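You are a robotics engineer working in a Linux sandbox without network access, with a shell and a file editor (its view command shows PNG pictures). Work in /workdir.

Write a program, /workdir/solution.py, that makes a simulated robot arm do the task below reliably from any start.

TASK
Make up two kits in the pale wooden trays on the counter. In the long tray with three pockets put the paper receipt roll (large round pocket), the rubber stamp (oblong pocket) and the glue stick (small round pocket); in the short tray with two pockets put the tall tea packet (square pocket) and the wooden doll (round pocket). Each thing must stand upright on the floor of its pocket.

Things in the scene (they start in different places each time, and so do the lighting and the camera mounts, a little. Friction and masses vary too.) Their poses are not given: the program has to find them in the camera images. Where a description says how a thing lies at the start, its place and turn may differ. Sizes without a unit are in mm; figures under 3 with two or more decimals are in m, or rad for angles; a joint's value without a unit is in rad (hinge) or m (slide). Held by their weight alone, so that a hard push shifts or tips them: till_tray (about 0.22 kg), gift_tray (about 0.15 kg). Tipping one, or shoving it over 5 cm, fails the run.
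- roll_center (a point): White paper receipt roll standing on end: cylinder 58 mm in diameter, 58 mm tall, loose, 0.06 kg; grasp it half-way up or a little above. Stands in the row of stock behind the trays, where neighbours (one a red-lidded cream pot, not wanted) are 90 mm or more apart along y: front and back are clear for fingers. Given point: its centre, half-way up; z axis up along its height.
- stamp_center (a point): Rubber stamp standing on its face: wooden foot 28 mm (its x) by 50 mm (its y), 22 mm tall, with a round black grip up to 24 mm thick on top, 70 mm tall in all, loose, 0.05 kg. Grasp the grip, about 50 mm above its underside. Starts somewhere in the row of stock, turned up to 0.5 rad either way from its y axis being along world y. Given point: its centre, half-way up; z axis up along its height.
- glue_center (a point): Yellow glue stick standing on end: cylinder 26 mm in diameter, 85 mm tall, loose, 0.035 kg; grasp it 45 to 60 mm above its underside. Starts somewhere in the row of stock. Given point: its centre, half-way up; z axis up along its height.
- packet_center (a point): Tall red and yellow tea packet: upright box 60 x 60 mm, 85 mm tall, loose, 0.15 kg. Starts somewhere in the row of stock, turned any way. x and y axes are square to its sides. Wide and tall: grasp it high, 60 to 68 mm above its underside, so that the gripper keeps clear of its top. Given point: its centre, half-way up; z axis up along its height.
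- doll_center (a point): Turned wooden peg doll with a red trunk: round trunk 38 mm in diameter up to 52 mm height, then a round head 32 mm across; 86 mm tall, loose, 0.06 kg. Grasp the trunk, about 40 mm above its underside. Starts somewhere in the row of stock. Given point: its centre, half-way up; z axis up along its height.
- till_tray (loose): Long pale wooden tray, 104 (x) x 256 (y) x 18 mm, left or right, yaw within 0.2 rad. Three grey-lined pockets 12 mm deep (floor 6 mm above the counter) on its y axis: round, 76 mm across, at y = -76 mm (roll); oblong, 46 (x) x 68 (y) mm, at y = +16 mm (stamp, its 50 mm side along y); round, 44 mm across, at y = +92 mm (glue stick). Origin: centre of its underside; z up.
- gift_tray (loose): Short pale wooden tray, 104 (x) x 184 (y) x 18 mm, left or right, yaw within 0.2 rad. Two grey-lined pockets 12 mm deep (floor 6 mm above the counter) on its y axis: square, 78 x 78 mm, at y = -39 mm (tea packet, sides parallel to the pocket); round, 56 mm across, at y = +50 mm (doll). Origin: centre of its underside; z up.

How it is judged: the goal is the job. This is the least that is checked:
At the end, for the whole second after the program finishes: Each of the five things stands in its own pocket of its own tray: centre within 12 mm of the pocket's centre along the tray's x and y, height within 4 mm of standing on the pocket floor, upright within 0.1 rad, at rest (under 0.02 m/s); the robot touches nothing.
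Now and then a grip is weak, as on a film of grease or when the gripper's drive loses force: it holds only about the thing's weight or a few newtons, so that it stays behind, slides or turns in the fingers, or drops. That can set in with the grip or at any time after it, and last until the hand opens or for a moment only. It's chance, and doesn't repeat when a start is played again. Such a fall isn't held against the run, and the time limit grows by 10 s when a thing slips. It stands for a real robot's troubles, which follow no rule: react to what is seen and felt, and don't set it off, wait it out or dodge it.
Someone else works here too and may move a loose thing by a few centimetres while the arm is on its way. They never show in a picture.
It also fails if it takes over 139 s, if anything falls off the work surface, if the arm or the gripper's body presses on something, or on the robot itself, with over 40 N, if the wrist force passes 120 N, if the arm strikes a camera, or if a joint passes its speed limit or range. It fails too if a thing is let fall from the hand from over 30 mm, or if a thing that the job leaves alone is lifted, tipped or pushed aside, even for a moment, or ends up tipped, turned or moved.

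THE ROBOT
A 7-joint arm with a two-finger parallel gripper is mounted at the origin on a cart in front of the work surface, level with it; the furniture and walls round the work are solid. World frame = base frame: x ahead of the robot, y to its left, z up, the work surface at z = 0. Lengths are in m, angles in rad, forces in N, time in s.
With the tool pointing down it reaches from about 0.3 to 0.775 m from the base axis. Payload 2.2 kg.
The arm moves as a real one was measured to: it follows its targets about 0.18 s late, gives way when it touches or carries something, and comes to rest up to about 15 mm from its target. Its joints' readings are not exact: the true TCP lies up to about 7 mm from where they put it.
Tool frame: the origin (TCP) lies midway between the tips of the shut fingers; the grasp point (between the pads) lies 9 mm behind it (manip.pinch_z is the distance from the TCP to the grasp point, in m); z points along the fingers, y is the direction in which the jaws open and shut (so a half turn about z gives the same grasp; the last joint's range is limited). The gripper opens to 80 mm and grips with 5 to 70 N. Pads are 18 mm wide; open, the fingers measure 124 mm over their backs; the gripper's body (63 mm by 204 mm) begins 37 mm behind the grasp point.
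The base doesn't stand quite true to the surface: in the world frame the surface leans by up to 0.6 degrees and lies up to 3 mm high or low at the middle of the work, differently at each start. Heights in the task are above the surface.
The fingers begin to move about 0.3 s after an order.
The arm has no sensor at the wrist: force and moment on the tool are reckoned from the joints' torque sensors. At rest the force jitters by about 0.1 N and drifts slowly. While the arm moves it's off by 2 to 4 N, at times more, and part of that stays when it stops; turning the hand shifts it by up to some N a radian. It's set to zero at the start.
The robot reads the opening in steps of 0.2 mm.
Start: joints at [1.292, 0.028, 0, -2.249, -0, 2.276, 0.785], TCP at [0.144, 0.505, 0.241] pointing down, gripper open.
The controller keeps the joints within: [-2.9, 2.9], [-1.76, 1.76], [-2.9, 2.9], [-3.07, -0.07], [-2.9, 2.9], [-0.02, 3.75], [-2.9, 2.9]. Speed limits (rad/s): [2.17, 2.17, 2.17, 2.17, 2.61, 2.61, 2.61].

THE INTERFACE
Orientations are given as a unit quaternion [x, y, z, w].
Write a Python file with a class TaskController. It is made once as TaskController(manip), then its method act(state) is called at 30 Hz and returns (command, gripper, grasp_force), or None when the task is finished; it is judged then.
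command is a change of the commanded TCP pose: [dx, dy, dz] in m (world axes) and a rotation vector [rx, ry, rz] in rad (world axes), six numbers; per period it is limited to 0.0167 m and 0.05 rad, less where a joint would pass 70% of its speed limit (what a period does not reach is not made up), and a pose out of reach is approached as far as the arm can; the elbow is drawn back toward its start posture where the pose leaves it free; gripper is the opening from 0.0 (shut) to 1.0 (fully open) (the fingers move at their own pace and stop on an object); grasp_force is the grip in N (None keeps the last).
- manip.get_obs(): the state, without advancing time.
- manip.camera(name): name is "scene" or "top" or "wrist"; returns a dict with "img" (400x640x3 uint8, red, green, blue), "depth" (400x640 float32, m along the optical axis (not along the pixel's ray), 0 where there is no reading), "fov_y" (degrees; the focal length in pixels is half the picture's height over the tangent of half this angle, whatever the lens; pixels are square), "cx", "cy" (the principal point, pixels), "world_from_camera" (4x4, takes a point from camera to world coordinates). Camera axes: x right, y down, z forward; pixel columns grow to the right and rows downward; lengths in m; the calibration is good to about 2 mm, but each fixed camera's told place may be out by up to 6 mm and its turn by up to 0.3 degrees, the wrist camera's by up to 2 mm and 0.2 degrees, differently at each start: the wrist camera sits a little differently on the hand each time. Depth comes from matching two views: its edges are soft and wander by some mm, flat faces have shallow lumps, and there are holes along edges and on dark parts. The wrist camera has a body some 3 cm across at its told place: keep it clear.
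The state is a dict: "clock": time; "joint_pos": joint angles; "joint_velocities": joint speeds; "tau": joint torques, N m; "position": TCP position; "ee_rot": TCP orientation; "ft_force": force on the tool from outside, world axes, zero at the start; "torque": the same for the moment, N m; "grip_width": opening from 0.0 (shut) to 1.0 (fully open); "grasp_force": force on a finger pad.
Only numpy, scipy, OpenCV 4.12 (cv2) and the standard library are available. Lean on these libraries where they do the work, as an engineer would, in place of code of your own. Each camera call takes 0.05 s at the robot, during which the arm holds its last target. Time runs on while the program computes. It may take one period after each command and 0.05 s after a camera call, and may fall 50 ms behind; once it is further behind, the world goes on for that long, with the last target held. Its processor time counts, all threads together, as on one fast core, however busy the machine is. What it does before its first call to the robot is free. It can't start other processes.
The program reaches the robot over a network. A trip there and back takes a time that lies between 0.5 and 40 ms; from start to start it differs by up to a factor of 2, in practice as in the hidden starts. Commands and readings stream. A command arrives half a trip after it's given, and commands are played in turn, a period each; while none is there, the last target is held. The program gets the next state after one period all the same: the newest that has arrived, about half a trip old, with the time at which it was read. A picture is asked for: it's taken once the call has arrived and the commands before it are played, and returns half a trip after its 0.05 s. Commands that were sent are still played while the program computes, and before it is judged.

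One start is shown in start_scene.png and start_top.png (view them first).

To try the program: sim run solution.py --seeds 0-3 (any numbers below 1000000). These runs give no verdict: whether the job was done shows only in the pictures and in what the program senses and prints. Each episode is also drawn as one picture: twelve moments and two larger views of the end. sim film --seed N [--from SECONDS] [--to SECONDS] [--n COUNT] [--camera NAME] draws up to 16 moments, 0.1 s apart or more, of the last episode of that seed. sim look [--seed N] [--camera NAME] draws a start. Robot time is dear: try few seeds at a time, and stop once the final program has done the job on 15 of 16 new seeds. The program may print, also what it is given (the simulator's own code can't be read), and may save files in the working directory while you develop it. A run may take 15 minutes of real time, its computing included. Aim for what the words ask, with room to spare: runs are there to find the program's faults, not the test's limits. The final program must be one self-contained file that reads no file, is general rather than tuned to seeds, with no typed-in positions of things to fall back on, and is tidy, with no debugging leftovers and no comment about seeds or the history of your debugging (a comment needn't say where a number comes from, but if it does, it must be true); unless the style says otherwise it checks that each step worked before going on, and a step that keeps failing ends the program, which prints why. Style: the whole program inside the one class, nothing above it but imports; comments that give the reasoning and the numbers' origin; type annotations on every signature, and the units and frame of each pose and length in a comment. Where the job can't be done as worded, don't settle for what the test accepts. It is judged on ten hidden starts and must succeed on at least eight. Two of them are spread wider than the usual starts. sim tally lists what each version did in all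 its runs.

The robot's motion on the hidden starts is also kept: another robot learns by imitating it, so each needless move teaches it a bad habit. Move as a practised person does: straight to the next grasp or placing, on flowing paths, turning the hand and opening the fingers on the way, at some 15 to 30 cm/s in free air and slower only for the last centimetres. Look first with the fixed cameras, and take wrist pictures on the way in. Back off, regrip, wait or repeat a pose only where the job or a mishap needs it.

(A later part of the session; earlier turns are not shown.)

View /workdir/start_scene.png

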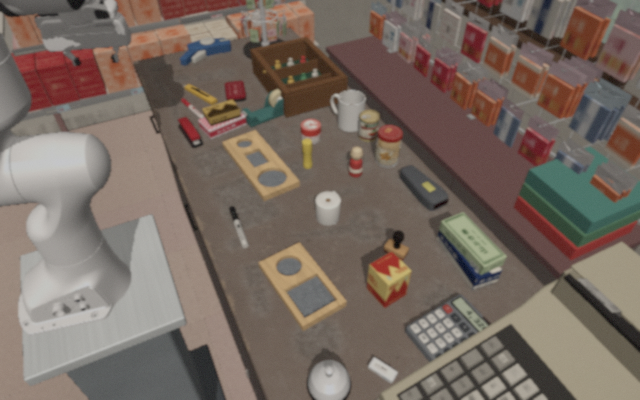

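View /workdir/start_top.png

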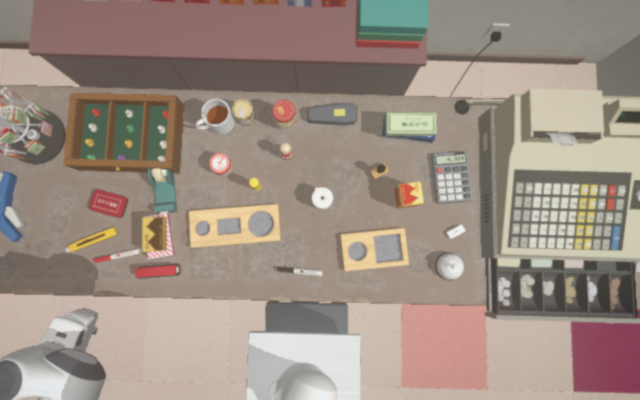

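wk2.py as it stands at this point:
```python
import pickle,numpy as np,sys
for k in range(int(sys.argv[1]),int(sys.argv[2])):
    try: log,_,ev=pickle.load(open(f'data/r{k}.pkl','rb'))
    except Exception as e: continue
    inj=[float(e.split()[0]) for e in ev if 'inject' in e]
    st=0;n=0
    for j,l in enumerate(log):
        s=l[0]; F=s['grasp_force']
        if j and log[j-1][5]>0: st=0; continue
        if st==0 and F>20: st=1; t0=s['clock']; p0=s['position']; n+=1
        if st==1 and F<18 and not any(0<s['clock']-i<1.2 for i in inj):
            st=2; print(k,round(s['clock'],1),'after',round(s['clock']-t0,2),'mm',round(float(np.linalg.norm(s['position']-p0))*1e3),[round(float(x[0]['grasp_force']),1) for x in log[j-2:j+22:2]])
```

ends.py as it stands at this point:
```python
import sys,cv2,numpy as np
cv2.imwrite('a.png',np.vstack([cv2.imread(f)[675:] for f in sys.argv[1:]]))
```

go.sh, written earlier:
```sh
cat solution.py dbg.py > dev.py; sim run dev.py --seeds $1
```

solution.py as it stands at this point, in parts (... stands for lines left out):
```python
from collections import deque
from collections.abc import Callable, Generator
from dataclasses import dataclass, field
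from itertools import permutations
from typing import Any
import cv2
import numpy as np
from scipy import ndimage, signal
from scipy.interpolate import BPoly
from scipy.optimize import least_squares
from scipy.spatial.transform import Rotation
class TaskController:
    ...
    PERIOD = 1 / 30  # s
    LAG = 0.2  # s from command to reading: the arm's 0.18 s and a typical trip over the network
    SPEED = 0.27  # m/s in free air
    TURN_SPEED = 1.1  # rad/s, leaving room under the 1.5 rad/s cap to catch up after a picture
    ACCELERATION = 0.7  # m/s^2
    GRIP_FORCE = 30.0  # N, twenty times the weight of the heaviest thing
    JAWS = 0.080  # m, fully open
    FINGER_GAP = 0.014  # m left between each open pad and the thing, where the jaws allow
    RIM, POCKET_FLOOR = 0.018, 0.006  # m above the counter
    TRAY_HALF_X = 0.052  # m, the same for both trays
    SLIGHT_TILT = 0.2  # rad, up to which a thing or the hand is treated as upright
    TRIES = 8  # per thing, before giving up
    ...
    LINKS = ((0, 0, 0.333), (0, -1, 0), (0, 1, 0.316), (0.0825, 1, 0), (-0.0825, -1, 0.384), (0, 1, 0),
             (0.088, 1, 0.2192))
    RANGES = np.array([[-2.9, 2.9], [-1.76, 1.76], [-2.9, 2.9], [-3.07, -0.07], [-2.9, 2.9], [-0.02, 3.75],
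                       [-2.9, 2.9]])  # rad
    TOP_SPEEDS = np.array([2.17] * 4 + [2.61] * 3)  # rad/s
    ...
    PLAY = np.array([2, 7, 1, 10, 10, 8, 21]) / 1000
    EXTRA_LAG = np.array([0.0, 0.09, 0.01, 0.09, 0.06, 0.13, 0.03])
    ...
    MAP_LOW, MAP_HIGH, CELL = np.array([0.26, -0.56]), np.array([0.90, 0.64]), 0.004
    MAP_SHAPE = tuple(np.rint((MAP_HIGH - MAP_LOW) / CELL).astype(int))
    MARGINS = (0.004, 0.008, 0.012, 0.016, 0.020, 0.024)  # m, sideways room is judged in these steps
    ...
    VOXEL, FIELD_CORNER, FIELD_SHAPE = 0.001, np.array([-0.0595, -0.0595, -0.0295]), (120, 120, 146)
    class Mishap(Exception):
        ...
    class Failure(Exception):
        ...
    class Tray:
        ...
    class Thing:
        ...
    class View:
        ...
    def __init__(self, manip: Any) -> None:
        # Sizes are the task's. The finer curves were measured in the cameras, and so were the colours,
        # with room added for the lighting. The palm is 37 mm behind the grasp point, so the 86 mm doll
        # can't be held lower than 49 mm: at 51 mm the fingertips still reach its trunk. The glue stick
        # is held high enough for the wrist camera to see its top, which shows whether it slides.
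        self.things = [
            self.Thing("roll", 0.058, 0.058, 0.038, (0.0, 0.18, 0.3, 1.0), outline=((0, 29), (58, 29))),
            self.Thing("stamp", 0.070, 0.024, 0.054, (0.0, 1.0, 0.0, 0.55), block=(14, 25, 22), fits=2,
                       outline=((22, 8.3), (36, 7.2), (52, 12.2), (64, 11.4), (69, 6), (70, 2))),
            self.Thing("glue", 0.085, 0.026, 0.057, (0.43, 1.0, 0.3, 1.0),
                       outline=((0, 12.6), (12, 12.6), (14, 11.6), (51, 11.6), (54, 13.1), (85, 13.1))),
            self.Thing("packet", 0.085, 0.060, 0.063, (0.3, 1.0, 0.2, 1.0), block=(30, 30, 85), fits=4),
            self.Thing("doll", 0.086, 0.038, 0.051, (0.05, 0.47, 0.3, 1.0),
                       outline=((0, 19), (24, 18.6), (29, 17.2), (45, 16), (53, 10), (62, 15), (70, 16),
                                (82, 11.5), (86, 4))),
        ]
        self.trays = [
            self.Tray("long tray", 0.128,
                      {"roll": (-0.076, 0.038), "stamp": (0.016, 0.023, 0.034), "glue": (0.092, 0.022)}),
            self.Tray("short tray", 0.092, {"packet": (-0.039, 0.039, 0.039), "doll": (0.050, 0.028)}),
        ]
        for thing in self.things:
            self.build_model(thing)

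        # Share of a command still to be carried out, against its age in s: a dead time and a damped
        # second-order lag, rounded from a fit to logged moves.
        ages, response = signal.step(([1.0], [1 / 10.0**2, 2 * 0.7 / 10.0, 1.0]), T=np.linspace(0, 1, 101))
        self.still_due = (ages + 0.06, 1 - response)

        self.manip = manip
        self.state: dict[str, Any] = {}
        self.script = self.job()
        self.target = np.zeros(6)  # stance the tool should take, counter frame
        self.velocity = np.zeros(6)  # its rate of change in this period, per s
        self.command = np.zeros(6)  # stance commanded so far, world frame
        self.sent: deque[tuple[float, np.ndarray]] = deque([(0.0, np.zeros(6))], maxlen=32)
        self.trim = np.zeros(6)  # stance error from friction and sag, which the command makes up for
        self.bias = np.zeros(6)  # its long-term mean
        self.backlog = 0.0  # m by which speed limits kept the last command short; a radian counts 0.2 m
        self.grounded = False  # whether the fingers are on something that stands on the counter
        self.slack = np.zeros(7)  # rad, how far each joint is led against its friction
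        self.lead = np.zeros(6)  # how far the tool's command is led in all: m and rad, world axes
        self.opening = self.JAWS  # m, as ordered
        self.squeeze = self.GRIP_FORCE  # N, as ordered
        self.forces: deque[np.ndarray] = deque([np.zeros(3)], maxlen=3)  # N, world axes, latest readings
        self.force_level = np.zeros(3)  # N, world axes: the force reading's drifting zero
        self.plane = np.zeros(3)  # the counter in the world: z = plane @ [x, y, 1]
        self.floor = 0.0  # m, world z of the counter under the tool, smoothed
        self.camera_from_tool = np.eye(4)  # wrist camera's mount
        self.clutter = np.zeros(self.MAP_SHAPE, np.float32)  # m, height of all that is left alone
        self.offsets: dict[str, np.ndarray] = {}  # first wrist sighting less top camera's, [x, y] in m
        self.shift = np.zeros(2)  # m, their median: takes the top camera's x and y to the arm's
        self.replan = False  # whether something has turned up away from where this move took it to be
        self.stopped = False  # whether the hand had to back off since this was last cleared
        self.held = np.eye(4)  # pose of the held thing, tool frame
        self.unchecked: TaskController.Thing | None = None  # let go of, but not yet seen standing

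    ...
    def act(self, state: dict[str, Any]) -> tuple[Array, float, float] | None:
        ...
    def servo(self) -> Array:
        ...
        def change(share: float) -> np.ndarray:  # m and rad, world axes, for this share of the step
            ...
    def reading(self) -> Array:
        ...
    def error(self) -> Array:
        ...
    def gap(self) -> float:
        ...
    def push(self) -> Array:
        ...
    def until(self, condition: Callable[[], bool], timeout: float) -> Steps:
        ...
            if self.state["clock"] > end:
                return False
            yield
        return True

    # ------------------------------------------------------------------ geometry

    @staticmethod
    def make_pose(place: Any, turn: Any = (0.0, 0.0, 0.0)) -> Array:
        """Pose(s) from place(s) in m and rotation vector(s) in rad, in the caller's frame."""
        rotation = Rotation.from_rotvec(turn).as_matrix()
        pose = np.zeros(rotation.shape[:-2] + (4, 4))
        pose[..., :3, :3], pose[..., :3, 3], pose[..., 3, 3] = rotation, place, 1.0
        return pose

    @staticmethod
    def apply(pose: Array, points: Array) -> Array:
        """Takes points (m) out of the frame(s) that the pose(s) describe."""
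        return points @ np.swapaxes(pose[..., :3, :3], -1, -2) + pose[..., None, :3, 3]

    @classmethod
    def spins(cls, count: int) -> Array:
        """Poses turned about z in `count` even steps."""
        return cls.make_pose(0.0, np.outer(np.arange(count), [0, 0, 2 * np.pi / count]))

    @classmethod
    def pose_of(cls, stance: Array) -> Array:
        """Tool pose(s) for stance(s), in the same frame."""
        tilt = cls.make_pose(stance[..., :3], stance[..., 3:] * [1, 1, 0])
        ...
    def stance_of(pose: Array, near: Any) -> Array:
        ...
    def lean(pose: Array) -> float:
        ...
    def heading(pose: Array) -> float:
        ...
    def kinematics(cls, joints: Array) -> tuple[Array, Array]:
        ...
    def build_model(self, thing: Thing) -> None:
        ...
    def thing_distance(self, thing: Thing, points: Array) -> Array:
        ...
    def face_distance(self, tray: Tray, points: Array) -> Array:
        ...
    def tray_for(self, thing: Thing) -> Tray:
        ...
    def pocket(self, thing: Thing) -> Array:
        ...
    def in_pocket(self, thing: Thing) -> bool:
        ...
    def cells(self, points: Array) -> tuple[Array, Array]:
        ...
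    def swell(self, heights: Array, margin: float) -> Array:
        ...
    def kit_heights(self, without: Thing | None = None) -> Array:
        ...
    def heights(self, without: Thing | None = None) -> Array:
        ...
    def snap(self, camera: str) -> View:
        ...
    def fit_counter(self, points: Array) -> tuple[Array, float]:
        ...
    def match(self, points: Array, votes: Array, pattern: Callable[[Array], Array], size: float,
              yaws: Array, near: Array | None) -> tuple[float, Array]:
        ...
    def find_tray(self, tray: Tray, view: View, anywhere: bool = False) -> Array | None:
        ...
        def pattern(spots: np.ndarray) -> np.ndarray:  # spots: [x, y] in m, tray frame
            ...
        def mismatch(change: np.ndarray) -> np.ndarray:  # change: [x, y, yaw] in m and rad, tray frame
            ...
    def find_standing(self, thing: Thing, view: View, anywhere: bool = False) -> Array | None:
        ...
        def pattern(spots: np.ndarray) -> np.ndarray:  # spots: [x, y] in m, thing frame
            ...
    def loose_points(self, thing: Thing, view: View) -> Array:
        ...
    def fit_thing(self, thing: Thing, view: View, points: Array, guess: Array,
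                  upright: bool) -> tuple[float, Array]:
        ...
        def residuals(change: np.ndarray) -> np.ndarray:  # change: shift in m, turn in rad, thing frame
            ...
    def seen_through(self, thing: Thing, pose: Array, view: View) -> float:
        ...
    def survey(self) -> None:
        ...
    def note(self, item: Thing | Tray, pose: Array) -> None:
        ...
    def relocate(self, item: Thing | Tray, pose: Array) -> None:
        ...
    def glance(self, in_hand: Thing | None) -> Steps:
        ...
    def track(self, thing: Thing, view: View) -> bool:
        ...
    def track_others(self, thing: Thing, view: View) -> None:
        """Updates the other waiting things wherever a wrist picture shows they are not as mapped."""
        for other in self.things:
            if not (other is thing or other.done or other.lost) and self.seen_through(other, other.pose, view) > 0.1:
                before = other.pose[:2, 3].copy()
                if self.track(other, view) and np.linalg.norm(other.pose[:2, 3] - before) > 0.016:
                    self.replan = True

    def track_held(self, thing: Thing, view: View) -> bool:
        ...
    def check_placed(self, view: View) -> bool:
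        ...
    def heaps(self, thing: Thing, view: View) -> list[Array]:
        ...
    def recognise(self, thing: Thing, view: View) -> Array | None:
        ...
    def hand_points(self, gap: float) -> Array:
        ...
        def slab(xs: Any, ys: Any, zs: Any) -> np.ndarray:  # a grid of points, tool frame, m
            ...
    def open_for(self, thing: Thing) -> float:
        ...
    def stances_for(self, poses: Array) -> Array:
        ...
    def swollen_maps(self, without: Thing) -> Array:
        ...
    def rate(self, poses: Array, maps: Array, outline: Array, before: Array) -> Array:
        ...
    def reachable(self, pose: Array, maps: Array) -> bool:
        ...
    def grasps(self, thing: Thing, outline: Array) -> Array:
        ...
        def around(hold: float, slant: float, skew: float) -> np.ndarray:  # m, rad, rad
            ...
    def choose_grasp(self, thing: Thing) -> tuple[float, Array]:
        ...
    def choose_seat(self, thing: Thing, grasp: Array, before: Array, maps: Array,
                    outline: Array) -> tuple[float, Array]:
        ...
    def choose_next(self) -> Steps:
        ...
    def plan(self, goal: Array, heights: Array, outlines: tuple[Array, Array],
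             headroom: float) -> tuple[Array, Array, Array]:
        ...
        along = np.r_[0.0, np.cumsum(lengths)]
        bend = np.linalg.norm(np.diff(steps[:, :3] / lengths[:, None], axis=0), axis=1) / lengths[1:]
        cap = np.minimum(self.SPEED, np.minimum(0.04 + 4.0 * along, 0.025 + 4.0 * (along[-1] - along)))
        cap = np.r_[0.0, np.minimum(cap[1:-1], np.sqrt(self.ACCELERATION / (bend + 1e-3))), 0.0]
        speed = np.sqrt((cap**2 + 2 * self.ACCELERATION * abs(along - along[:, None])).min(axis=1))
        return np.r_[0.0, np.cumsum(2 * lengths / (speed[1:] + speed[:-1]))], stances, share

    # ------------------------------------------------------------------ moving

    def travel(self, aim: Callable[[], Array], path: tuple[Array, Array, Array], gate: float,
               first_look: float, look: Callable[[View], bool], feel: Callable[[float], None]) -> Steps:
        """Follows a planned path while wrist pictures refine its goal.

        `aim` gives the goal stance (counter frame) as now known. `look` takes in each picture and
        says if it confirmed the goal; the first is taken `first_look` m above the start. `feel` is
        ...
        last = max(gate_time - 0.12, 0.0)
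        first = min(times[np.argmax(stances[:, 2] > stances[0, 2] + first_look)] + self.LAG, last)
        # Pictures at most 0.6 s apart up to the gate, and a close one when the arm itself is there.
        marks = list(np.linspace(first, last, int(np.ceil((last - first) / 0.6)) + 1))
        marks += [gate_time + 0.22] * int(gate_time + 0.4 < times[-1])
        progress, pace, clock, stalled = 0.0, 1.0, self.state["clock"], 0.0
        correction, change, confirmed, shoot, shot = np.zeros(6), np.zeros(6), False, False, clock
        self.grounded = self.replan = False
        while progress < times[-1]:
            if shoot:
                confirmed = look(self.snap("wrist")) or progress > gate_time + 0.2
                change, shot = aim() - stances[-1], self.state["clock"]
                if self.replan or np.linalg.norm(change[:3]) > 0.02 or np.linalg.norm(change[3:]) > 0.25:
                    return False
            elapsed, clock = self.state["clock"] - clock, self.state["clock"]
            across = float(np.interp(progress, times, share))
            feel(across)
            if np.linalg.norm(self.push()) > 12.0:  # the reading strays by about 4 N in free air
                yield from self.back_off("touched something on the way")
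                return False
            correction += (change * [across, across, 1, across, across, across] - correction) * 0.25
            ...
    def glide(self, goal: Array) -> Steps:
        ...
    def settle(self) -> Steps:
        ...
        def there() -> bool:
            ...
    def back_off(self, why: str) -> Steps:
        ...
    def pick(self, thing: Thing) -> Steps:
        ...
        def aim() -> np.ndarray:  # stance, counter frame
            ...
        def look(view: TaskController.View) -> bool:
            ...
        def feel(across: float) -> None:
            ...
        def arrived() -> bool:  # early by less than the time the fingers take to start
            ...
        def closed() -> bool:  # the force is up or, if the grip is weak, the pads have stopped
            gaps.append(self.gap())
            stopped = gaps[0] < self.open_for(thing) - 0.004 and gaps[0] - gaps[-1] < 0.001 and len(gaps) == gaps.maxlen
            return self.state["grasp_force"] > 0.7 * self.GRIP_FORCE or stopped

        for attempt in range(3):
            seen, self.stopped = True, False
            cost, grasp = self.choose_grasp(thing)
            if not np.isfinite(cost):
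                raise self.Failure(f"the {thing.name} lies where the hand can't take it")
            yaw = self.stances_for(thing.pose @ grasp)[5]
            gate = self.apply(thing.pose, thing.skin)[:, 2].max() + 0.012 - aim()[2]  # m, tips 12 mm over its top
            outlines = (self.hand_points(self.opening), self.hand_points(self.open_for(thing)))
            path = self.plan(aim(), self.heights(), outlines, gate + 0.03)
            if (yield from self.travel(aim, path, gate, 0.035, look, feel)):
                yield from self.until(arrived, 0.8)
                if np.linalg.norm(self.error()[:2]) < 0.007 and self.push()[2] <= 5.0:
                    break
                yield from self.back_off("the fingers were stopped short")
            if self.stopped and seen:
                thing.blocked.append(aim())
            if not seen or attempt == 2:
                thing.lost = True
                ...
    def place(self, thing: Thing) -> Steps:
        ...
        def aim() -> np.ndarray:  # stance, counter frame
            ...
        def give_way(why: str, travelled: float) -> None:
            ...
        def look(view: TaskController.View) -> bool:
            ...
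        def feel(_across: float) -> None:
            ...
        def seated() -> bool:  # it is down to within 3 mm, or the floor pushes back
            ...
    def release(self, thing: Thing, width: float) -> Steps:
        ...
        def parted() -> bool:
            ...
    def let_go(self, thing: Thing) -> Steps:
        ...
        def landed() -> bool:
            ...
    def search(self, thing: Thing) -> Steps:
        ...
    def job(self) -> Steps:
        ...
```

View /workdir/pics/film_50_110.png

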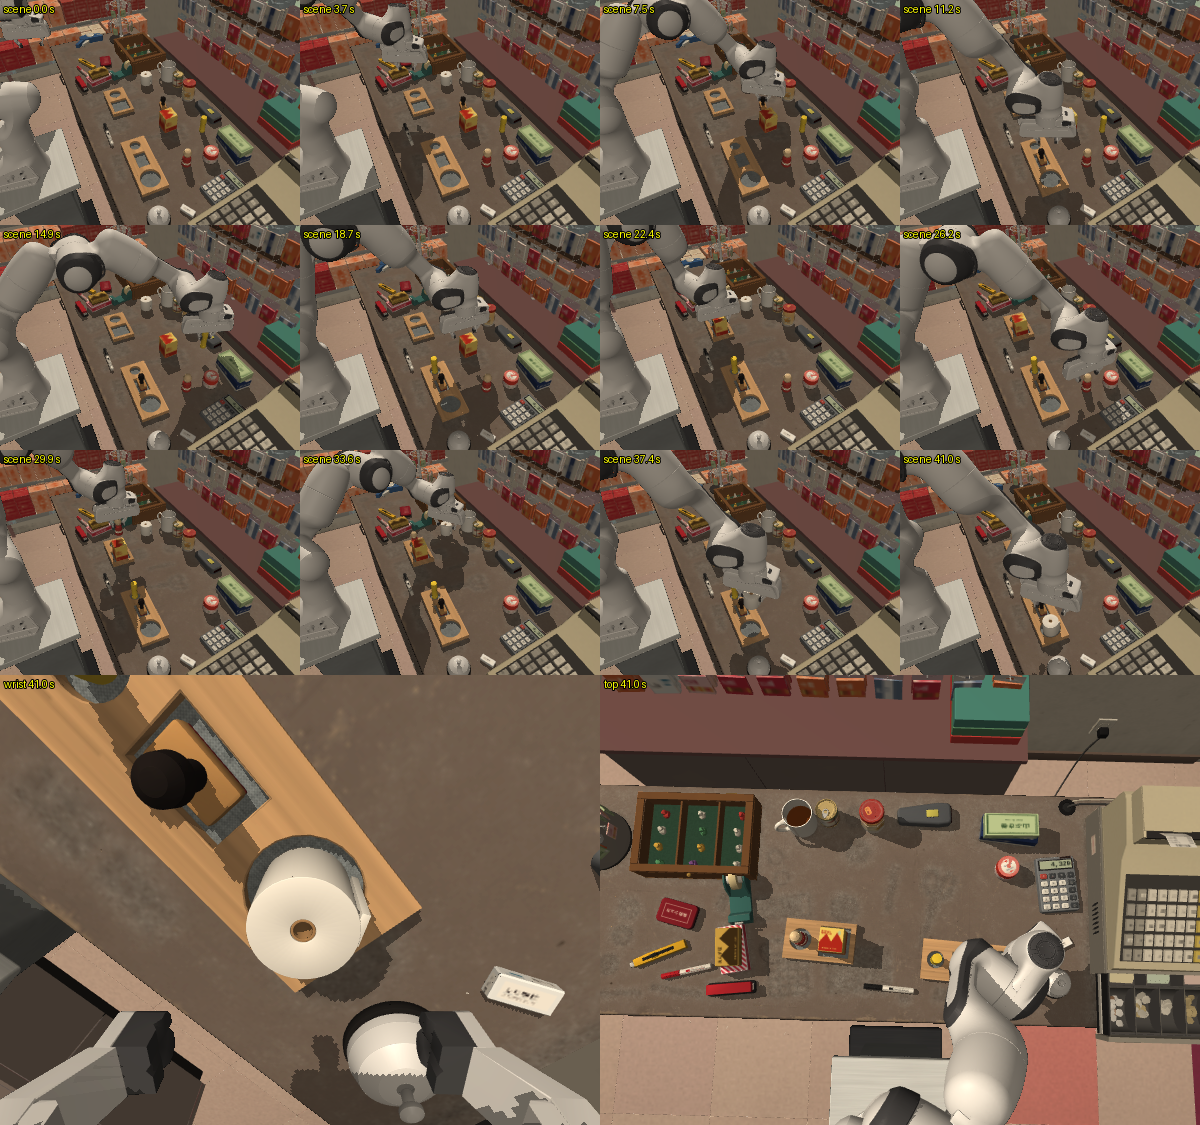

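```bash
cd /workdir && cp solution.py v3.py && python3 - <<'E'
s=open('solution.py').read()
def r(a,b,n=1):
    global s
    assert s.count(a)==n,(a,s.count(a))
    s=s.replace(a,b)
r("""        self.replan = False  # whether something has turned up away from where this move took it to be
""","""        self.moved: list[TaskController.Thing] = []  # seen away from where the present move took them to be
""")
r("""                before = other.pose[:2, 3].copy()
                if self.track(other, view) and np.linalg.norm(other.pose[:2, 3] - before) > 0.016:
                    self.replan = True
""","""                before = other.pose[:2, 3] - self.shift  # a change in the cameras' shift is not a move
                if self.track(other, view) and np.linalg.norm(other.pose[:2, 3] - self.shift - before) > 0.016:
                    self.moved.append(other)
""")
r("""        self.grounded = self.replan = False
""","""        self.grounded, self.moved = False, []
""")
r("""                if self.replan or np.linalg.norm(change[:3]) > 0.02 or np.linalg.norm(change[3:]) > 0.25:
                    return False
""","""                blocked = any(self.in_the_way(thing, stances[times > progress]) for thing in self.moved)
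                if blocked or np.linalg.norm(change[:3]) > 0.02 or np.linalg.norm(change[3:]) > 0.25:
                    return False
""")
r("""    # ------------------------------------------------------------------ moving
""","""    @staticmethod
    def in_the_way(thing: Thing, stances: Array) -> bool:
        \"\"\"Whether the hand or its load could touch a thing at any of these stances (counter frame).\"\"\"
        # The hand reaches 102 mm sideways and the packet's corners 42 mm; a load hangs up to 60 mm down.
        offsets = stances[:, :3] - thing.pose[:3, 3]
        return bool(((np.hypot(offsets[:, 0], offsets[:, 1]) < 0.15) & (offsets[:, 2] < thing.height + 0.08)).any())

    # ------------------------------------------------------------------ moving
""")
r("""            if not seen or attempt == 2:
""","""            if self.stopped and not seen or attempt == 2:
""")
open('solution.py','w').write(s)
d=open('dbg.py').read()
d+='''
    def note(s,i,p):
        new=i.name not in s.offsets; super().note(i,p)
        if new: s.say('!! first',i.name,np.round(s.offsets[i.name]*1e3),'shift',np.round(s.shift*1e3))
'''
open('dbg.py','w').write(d)
E
grep -n replan solution.py; awk 'length>120{print FNR": "length}' solution.py; sh go.sh 110; awk '$1<7' data/e27.txt | grep -v "   grasp"
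```

```text
seed 110: ran (45.13 s, 0.68 s of it while the program computed)
  peaks (forces smoothed over 0.04 s; joint_speed as a share of its limit): {'wrist_N': 8.33, 'joint_speed': 0.51}
  printed:
    The roll: it slipped from the fingers
    The roll stands in its pocket, 2 mm off centre
    The stamp stands in its pocket, 1 mm off centre
    The glue stands in its pocket, 3 mm off centre
    The packet stands in its pocket, 2 mm off centre
    The doll stands in its pocket, 2 mm off centre
    log 27 [('roll', True, 2), ('stamp', True, 1), ('glue', True, 1), ('packet', True, 1), ('doll', True, 1)]
     stamp True [-0.9 -0.4 -0.1]   glue True [-1.4 -2.4 -0.0]   packet True [-1.1 -1.7 0.0]   doll True [1.8 -0.9 0.2]   roll True [0.1 -2.0 -0.2] 
    gates [3.4, 0.6, 3.3, 2.6, 0.7, 3.4, 11.9, 4.1, 3.0, 3.3, 0.7] extra [0.5, 0.2, 0.5, 0.2, 0.4, 0.3, 1.0, 0.2, 0.4, 0.1, 0.2]
      2.56 !! relocate roll [16.  3.]
      2.56 !! first roll [16.  3.] shift [16.  3.]
      3.08 !! first stamp [15. -0.] shift [16.  2.]
      6.92 !! first packet [14. -4.] shift [15. -0.]
      6.92 !! first long tray [17. -3.] shift [16. -2.]
      9.19 !! first doll [12. -6.] shift [15. -3.]
      9.74 !! first glue [13. -3.] shift [15. -3.]
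     19.78 !! first short tray [15. -0.] shift [15. -3.]
     34.56 !! mishap roll it slipped from the fingers
     36.74 !! recognise #65 roll [519.6 -62.0 -0.2] yaw -0.00 lean 0.003 axis [ 0. -0.  1.]
     36.93 !! recognise #66 roll [519.7 -62.1 -0.2] yaw 0.00 lean 0.003 axis [ 0. -0.  1.]
seed 110 drawn, picture: /workdir/pics/film_51_110.png
1 run
  0.15    tray long tray [384.1 -192.3 0.0] yaw -0.06 lean 0.000
  0.15    tray short tray [431.6 201.4 0.0] yaw -0.07 lean 0.000
  0.69 PICK stamp [613.1 65.0 0.0] yaw 2.81 lean 0.000
  0.69 plan T 3.37 peak 242 goal [613.  65.  45.] [-0.   -0.    0.89]
  1.01    fit #2 stamp inf thru 0.00 [613.1 65.0 0.0] yaw 2.81 lean 0.000 tool [145. 505. 240.]
  1.52    fit #3 stamp inf thru 0.00 [613.1 65.0 0.0] yaw 2.81 lean 0.000 tool [192. 464. 226.]
  2.04    fit #4 packet inf thru 0.36 [570.3 -56.4 0.0] yaw 0.02 lean 0.000 tool [292. 374. 204.]
  2.04    fit #4 stamp inf thru 0.00 [613.1 65.0 0.0] yaw 2.81 lean 0.000 tool [292. 374. 204.]
  2.56    fit #5 roll 0.00 thru 0.00 [641.8 287.2 3.4] yaw -0.00 lean 0.013 tool [387. 280. 185.]
  2.56 !! relocate roll [16.  3.]
  2.56 !! first roll [16.  3.] shift [16.  3.]
  2.56    fit #5 stamp inf thru 0.00 [629.3 68.4 0.0] yaw 2.81 lean 0.000 tool [387. 280. 185.]
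  3.08    fit #6 stamp 0.08 thru 0.00 [628.0 64.8 -0.1] yaw 2.86 lean 0.011 tool [492. 193. 162.]
  3.08 !! first stamp [15. -0.] shift [16.  2.]
  3.62    fit #7 stamp 0.06 thru 0.01 [625.9 63.1 -0.1] yaw 2.93 lean 0.004 tool [596.  95. 116.]
  4.12 gate err [-2.9  1.8] bias [-0.2 -0.2 -0.1 -1.  -0.4 -0.6]
  4.24    fit #8 stamp 0.09 thru 0.01 [624.7 63.1 -0.0] yaw 2.88 lean 0.002 tool [624.  65.  68.]
  4.62    tray long tray [400.0 -191.2 0.0] yaw -0.06 lean 0.000
  4.66    tray short tray [446.8 202.8 0.0] yaw -0.07 lean 0.000
  5.28    fit #10 stamp 0.04 thru 0.00 [625.0 62.9 0.2] yaw 2.88 lean 0.037 tool [625.  64.  47.]
  5.28    held True [-1.6 -1.1 46.7] tilt 0.037 gap 22.8 F 30.0
  5.28 gripped err [  0.6   1.1   1.6   9.5  -2.3 -16.1]
  5.28 PLACE stamp
  5.28 plan T 2.56 peak 150 goal [ 402. -174.   53.] [0.01 0.03 1.14]
  5.92    fit #11 stamp 0.08 thru 0.00 [624.7 61.8 22.0] yaw 2.90 lean 0.029 tool [625.  63.  69.]
  5.92    held True [-1.5 -1.  46.8] tilt 0.037 gap 22.8 F 30.0
  5.92    tray long tray None
  6.41    fit #12 stamp 0.07 thru 0.01 [596.4 28.7 97.1] yaw 2.92 lean 0.030 tool [597.  31. 144.]
  6.41    held True [-1.5 -1.1 46.7] tilt 0.036 gap 22.8 F 30.0
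  6.41    tray long tray None
  6.92    fit #13 stamp 0.08 thru 0.01 [505.5 -68.0 92.8] yaw 3.00 lean 0.015 tool [507. -67. 140.]
  6.92    held True [-1.5 -1.1 46.7] tilt 0.037 gap 22.8 F 30.0
  6.92    fit #13 packet 0.06 thru 0.01 [584.4 -60.0 0.1] yaw -0.00 lean 0.002 tool [507. -67. 140.]
  6.92 !! first packet [14. -4.] shift [15. -0.]
  6.92    tray long tray [401.0 -195.6 0.0] yaw -0.07 lean 0.000
  6.92 !! first long tray [17. -3.] shift [16. -2.]
```

```bash
cd /workdir && awk '$1>32 && $1<38' data/e27.txt | grep -v -E "   grasp|  tray"; python3 wk2.py 27 28; sim film --seed 110 --from 33.4 --to 35.6 --n 8 --camera scene
```

```text
 32.62    fit #59 roll 0.07 thru 0.00 [639.4 282.7 -0.1] yaw -0.00 lean 0.003 tool [641. 282.  29.]
 32.62    held True [ 2.1 -0.6 29.5] tilt 0.016 gap 56.5 F 29.9
 32.62 gripped err [  1.4  -0.4   0.3 -15.7  -7.4  13.4]
 32.62 PLACE roll
 32.62 plan T 3.52 peak 137 goal [ 397. -270.   35.] [-0.02 -0.    2.22]
 33.20    fit #60 roll 0.09 thru 0.00 [639.9 283.7 14.1] yaw -0.00 lean 0.003 tool [642. 283.  44.]
 33.20    held True [ 2.1 -0.6 29.6] tilt 0.015 gap 56.5 F 29.9
 33.71    fit #61 roll 0.07 thru 0.00 [618.0 227.5 80.3] yaw -0.01 lean 0.012 tool [620. 227. 110.]
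 33.71    held True [ 2.1 -0.7 29.5] tilt 0.016 gap 56.5 F 29.9
 34.23    fit #62 roll 0.06 thru 0.00 [563.0 97.7 94.7] yaw -0.03 lean 0.002 tool [565.  97. 124.]
 34.23    held True [ 2.  -0.7 29.5] tilt 0.017 gap 56.5 F 29.9
 34.56 !! mishap roll it slipped from the fingers
 36.74 !! recognise #65 roll [519.6 -62.0 -0.2] yaw -0.00 lean 0.003 axis [ 0. -0.  1.]
 36.93 !! recognise #66 roll [519.7 -62.1 -0.2] yaw 0.00 lean 0.003 axis [ 0. -0.  1.]
 37.07 PICK roll [519.7 -62.1 -0.2] yaw 0.00 lean 0.003
 37.07 plan T 1.86 peak 160 goal [520. -62.  29.] [0.   0.   1.22]
 37.38    fit #67 roll 0.12 thru 0.00 [519.7 -62.0 -0.2] yaw 0.00 lean 0.001 tool [499. -41. 162.]
 37.90    fit #68 roll 0.11 thru 0.00 [519.1 -61.5 -0.2] yaw 0.00 lean 0.001 tool [504. -44. 143.]
27 14.0 after 2.0 mm 265 [29.9, 11.8, 8.5, 8.4, 8.4, 8.4, 8.4, 8.4, 8.4, 8.4, 8.4, 8.4]
27 34.4 after 1.89 mm 283 [29.9, 7.5, 4.5, 0.0, 0.0, 0.0, 0.0, 0.0, 0.0, 0.0, 0.0, 0.0]
picture: /workdir/pics/part_4_110.png
```

View /workdir/pics/part_4_110.png

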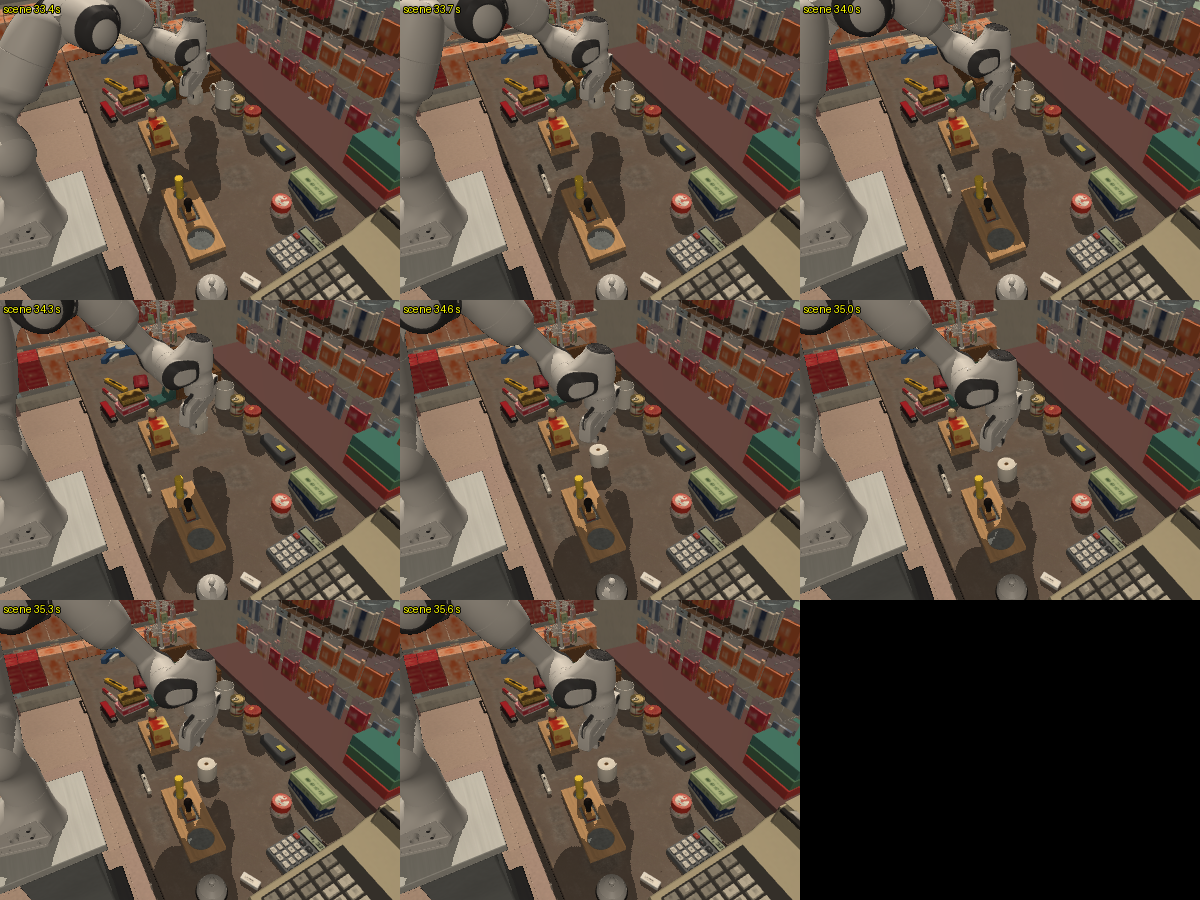

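```bash
cd /workdir && md5sum solution.py && cat > brief.sh <<'E'
sim run solution.py --seeds $1 | sed -E 's/^ +The ([a-z]+) stands in its pocket, ([0-9]+) mm off centre/    \1 \2 mm/; s/\(forces smoothed[^)]*\)//'
E
sh brief.sh 112-115 && python3 ends.py pics/film_*_11[2-5].png
```

View /workdir/a.png

```text
7482af4cd702d20f87fbc8ce26cbeff3  solution.py
seed 112: ran (34.43 s, 0.37 s of it while the program computed)
  peaks : {'wrist_N': 7.18, 'joint_speed': 0.48}
  printed:
    roll 1 mm
    stamp 1 mm
    glue 3 mm
    packet 2 mm
    doll 2 mm
seed 113: ran (46.28 s, 0.82 s of it while the program computed)
  peaks : {'wrist_N': 9.64, 'joint_speed': 0.44}
  printed:
    The packet: it slides in the fingers
    The doll: it slides in the fingers
    roll 1 mm
    stamp 3 mm
    glue 2 mm
    packet 2 mm
    doll 2 mm
seed 114: ran (36.68 s, 0.37 s of it while the program computed)
  peaks : {'wrist_N': 4.17, 'joint_speed': 0.44}
  printed:
    roll 1 mm
    stamp 1 mm
    glue 2 mm
    packet 3 mm
    doll 1 mm
seed 115: ran (37.55 s, 0.38 s of it while the program computed)
  peaks : {'wrist_N': 2.96, 'joint_speed': 0.51}
  printed:
    roll 2 mm
    stamp 3 mm
    glue 2 mm
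    packet 2 mm
    doll 2 mm
seed 112 drawn, picture: /workdir/pics/film_55_112.png
seed 113 drawn, picture: /workdir/pics/film_55_113.png
seed 114 drawn, picture: /workdir/pics/film_55_114.png
seed 115 drawn, picture: /workdir/pics/film_55_115.png
4 run
```

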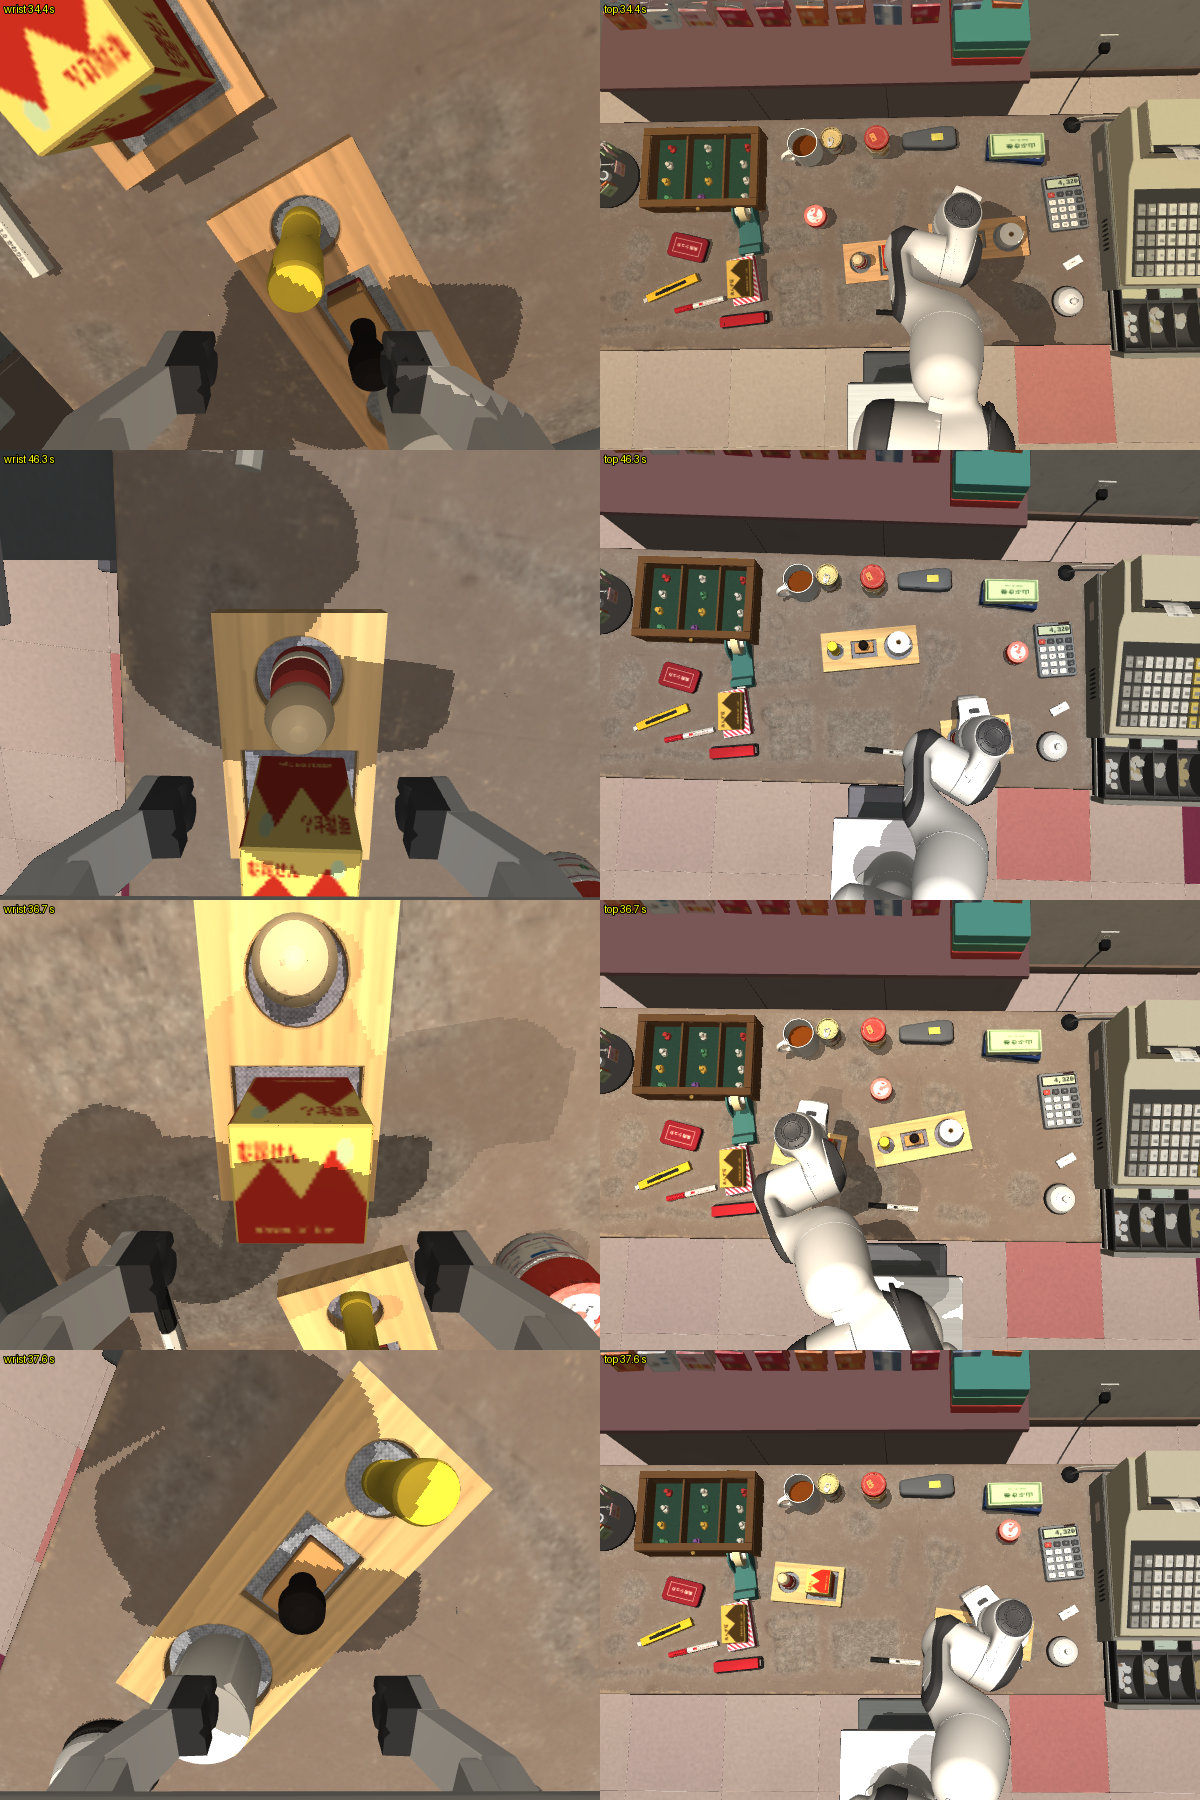

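View /workdir/pics/film_55_113.png

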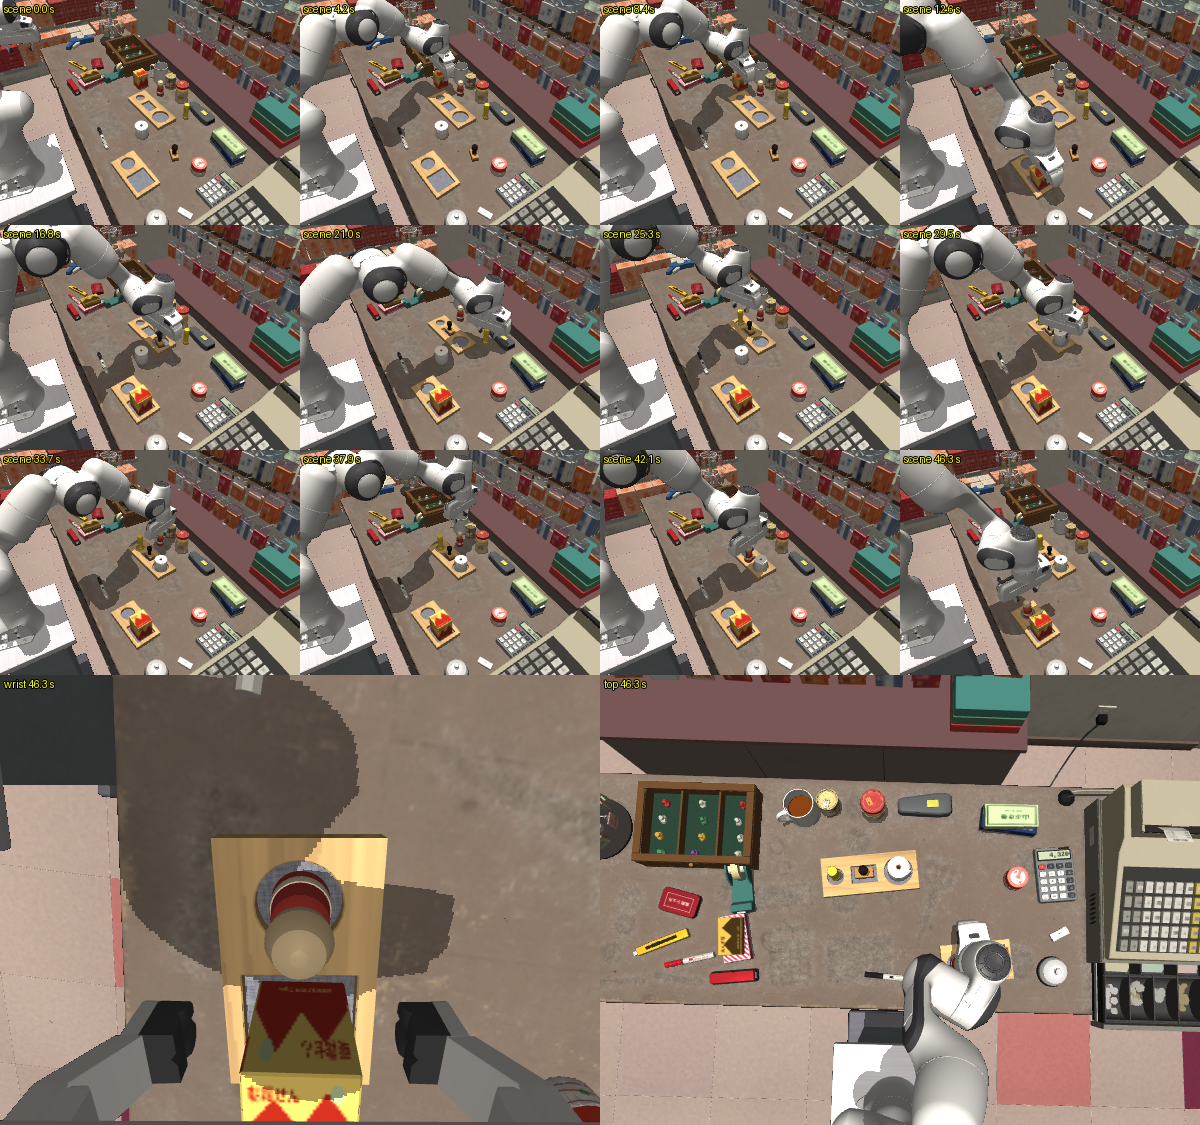

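```bash
cd /workdir && a=$(sim film --seed 113 --from 4.6 --to 6.0 --n 8 --camera wrist | awk '{print $2}'); b=$(sim film --seed 113 --from 34.4 --to 36.2 --n 8 --camera wrist | awk '{print $2}'); python3 -c "
import cv2,numpy as np
cv2.imwrite('a.png',np.vstack([cv2.imread('$a'),cv2.imread('$b')]))"
```

View /workdir/a.png

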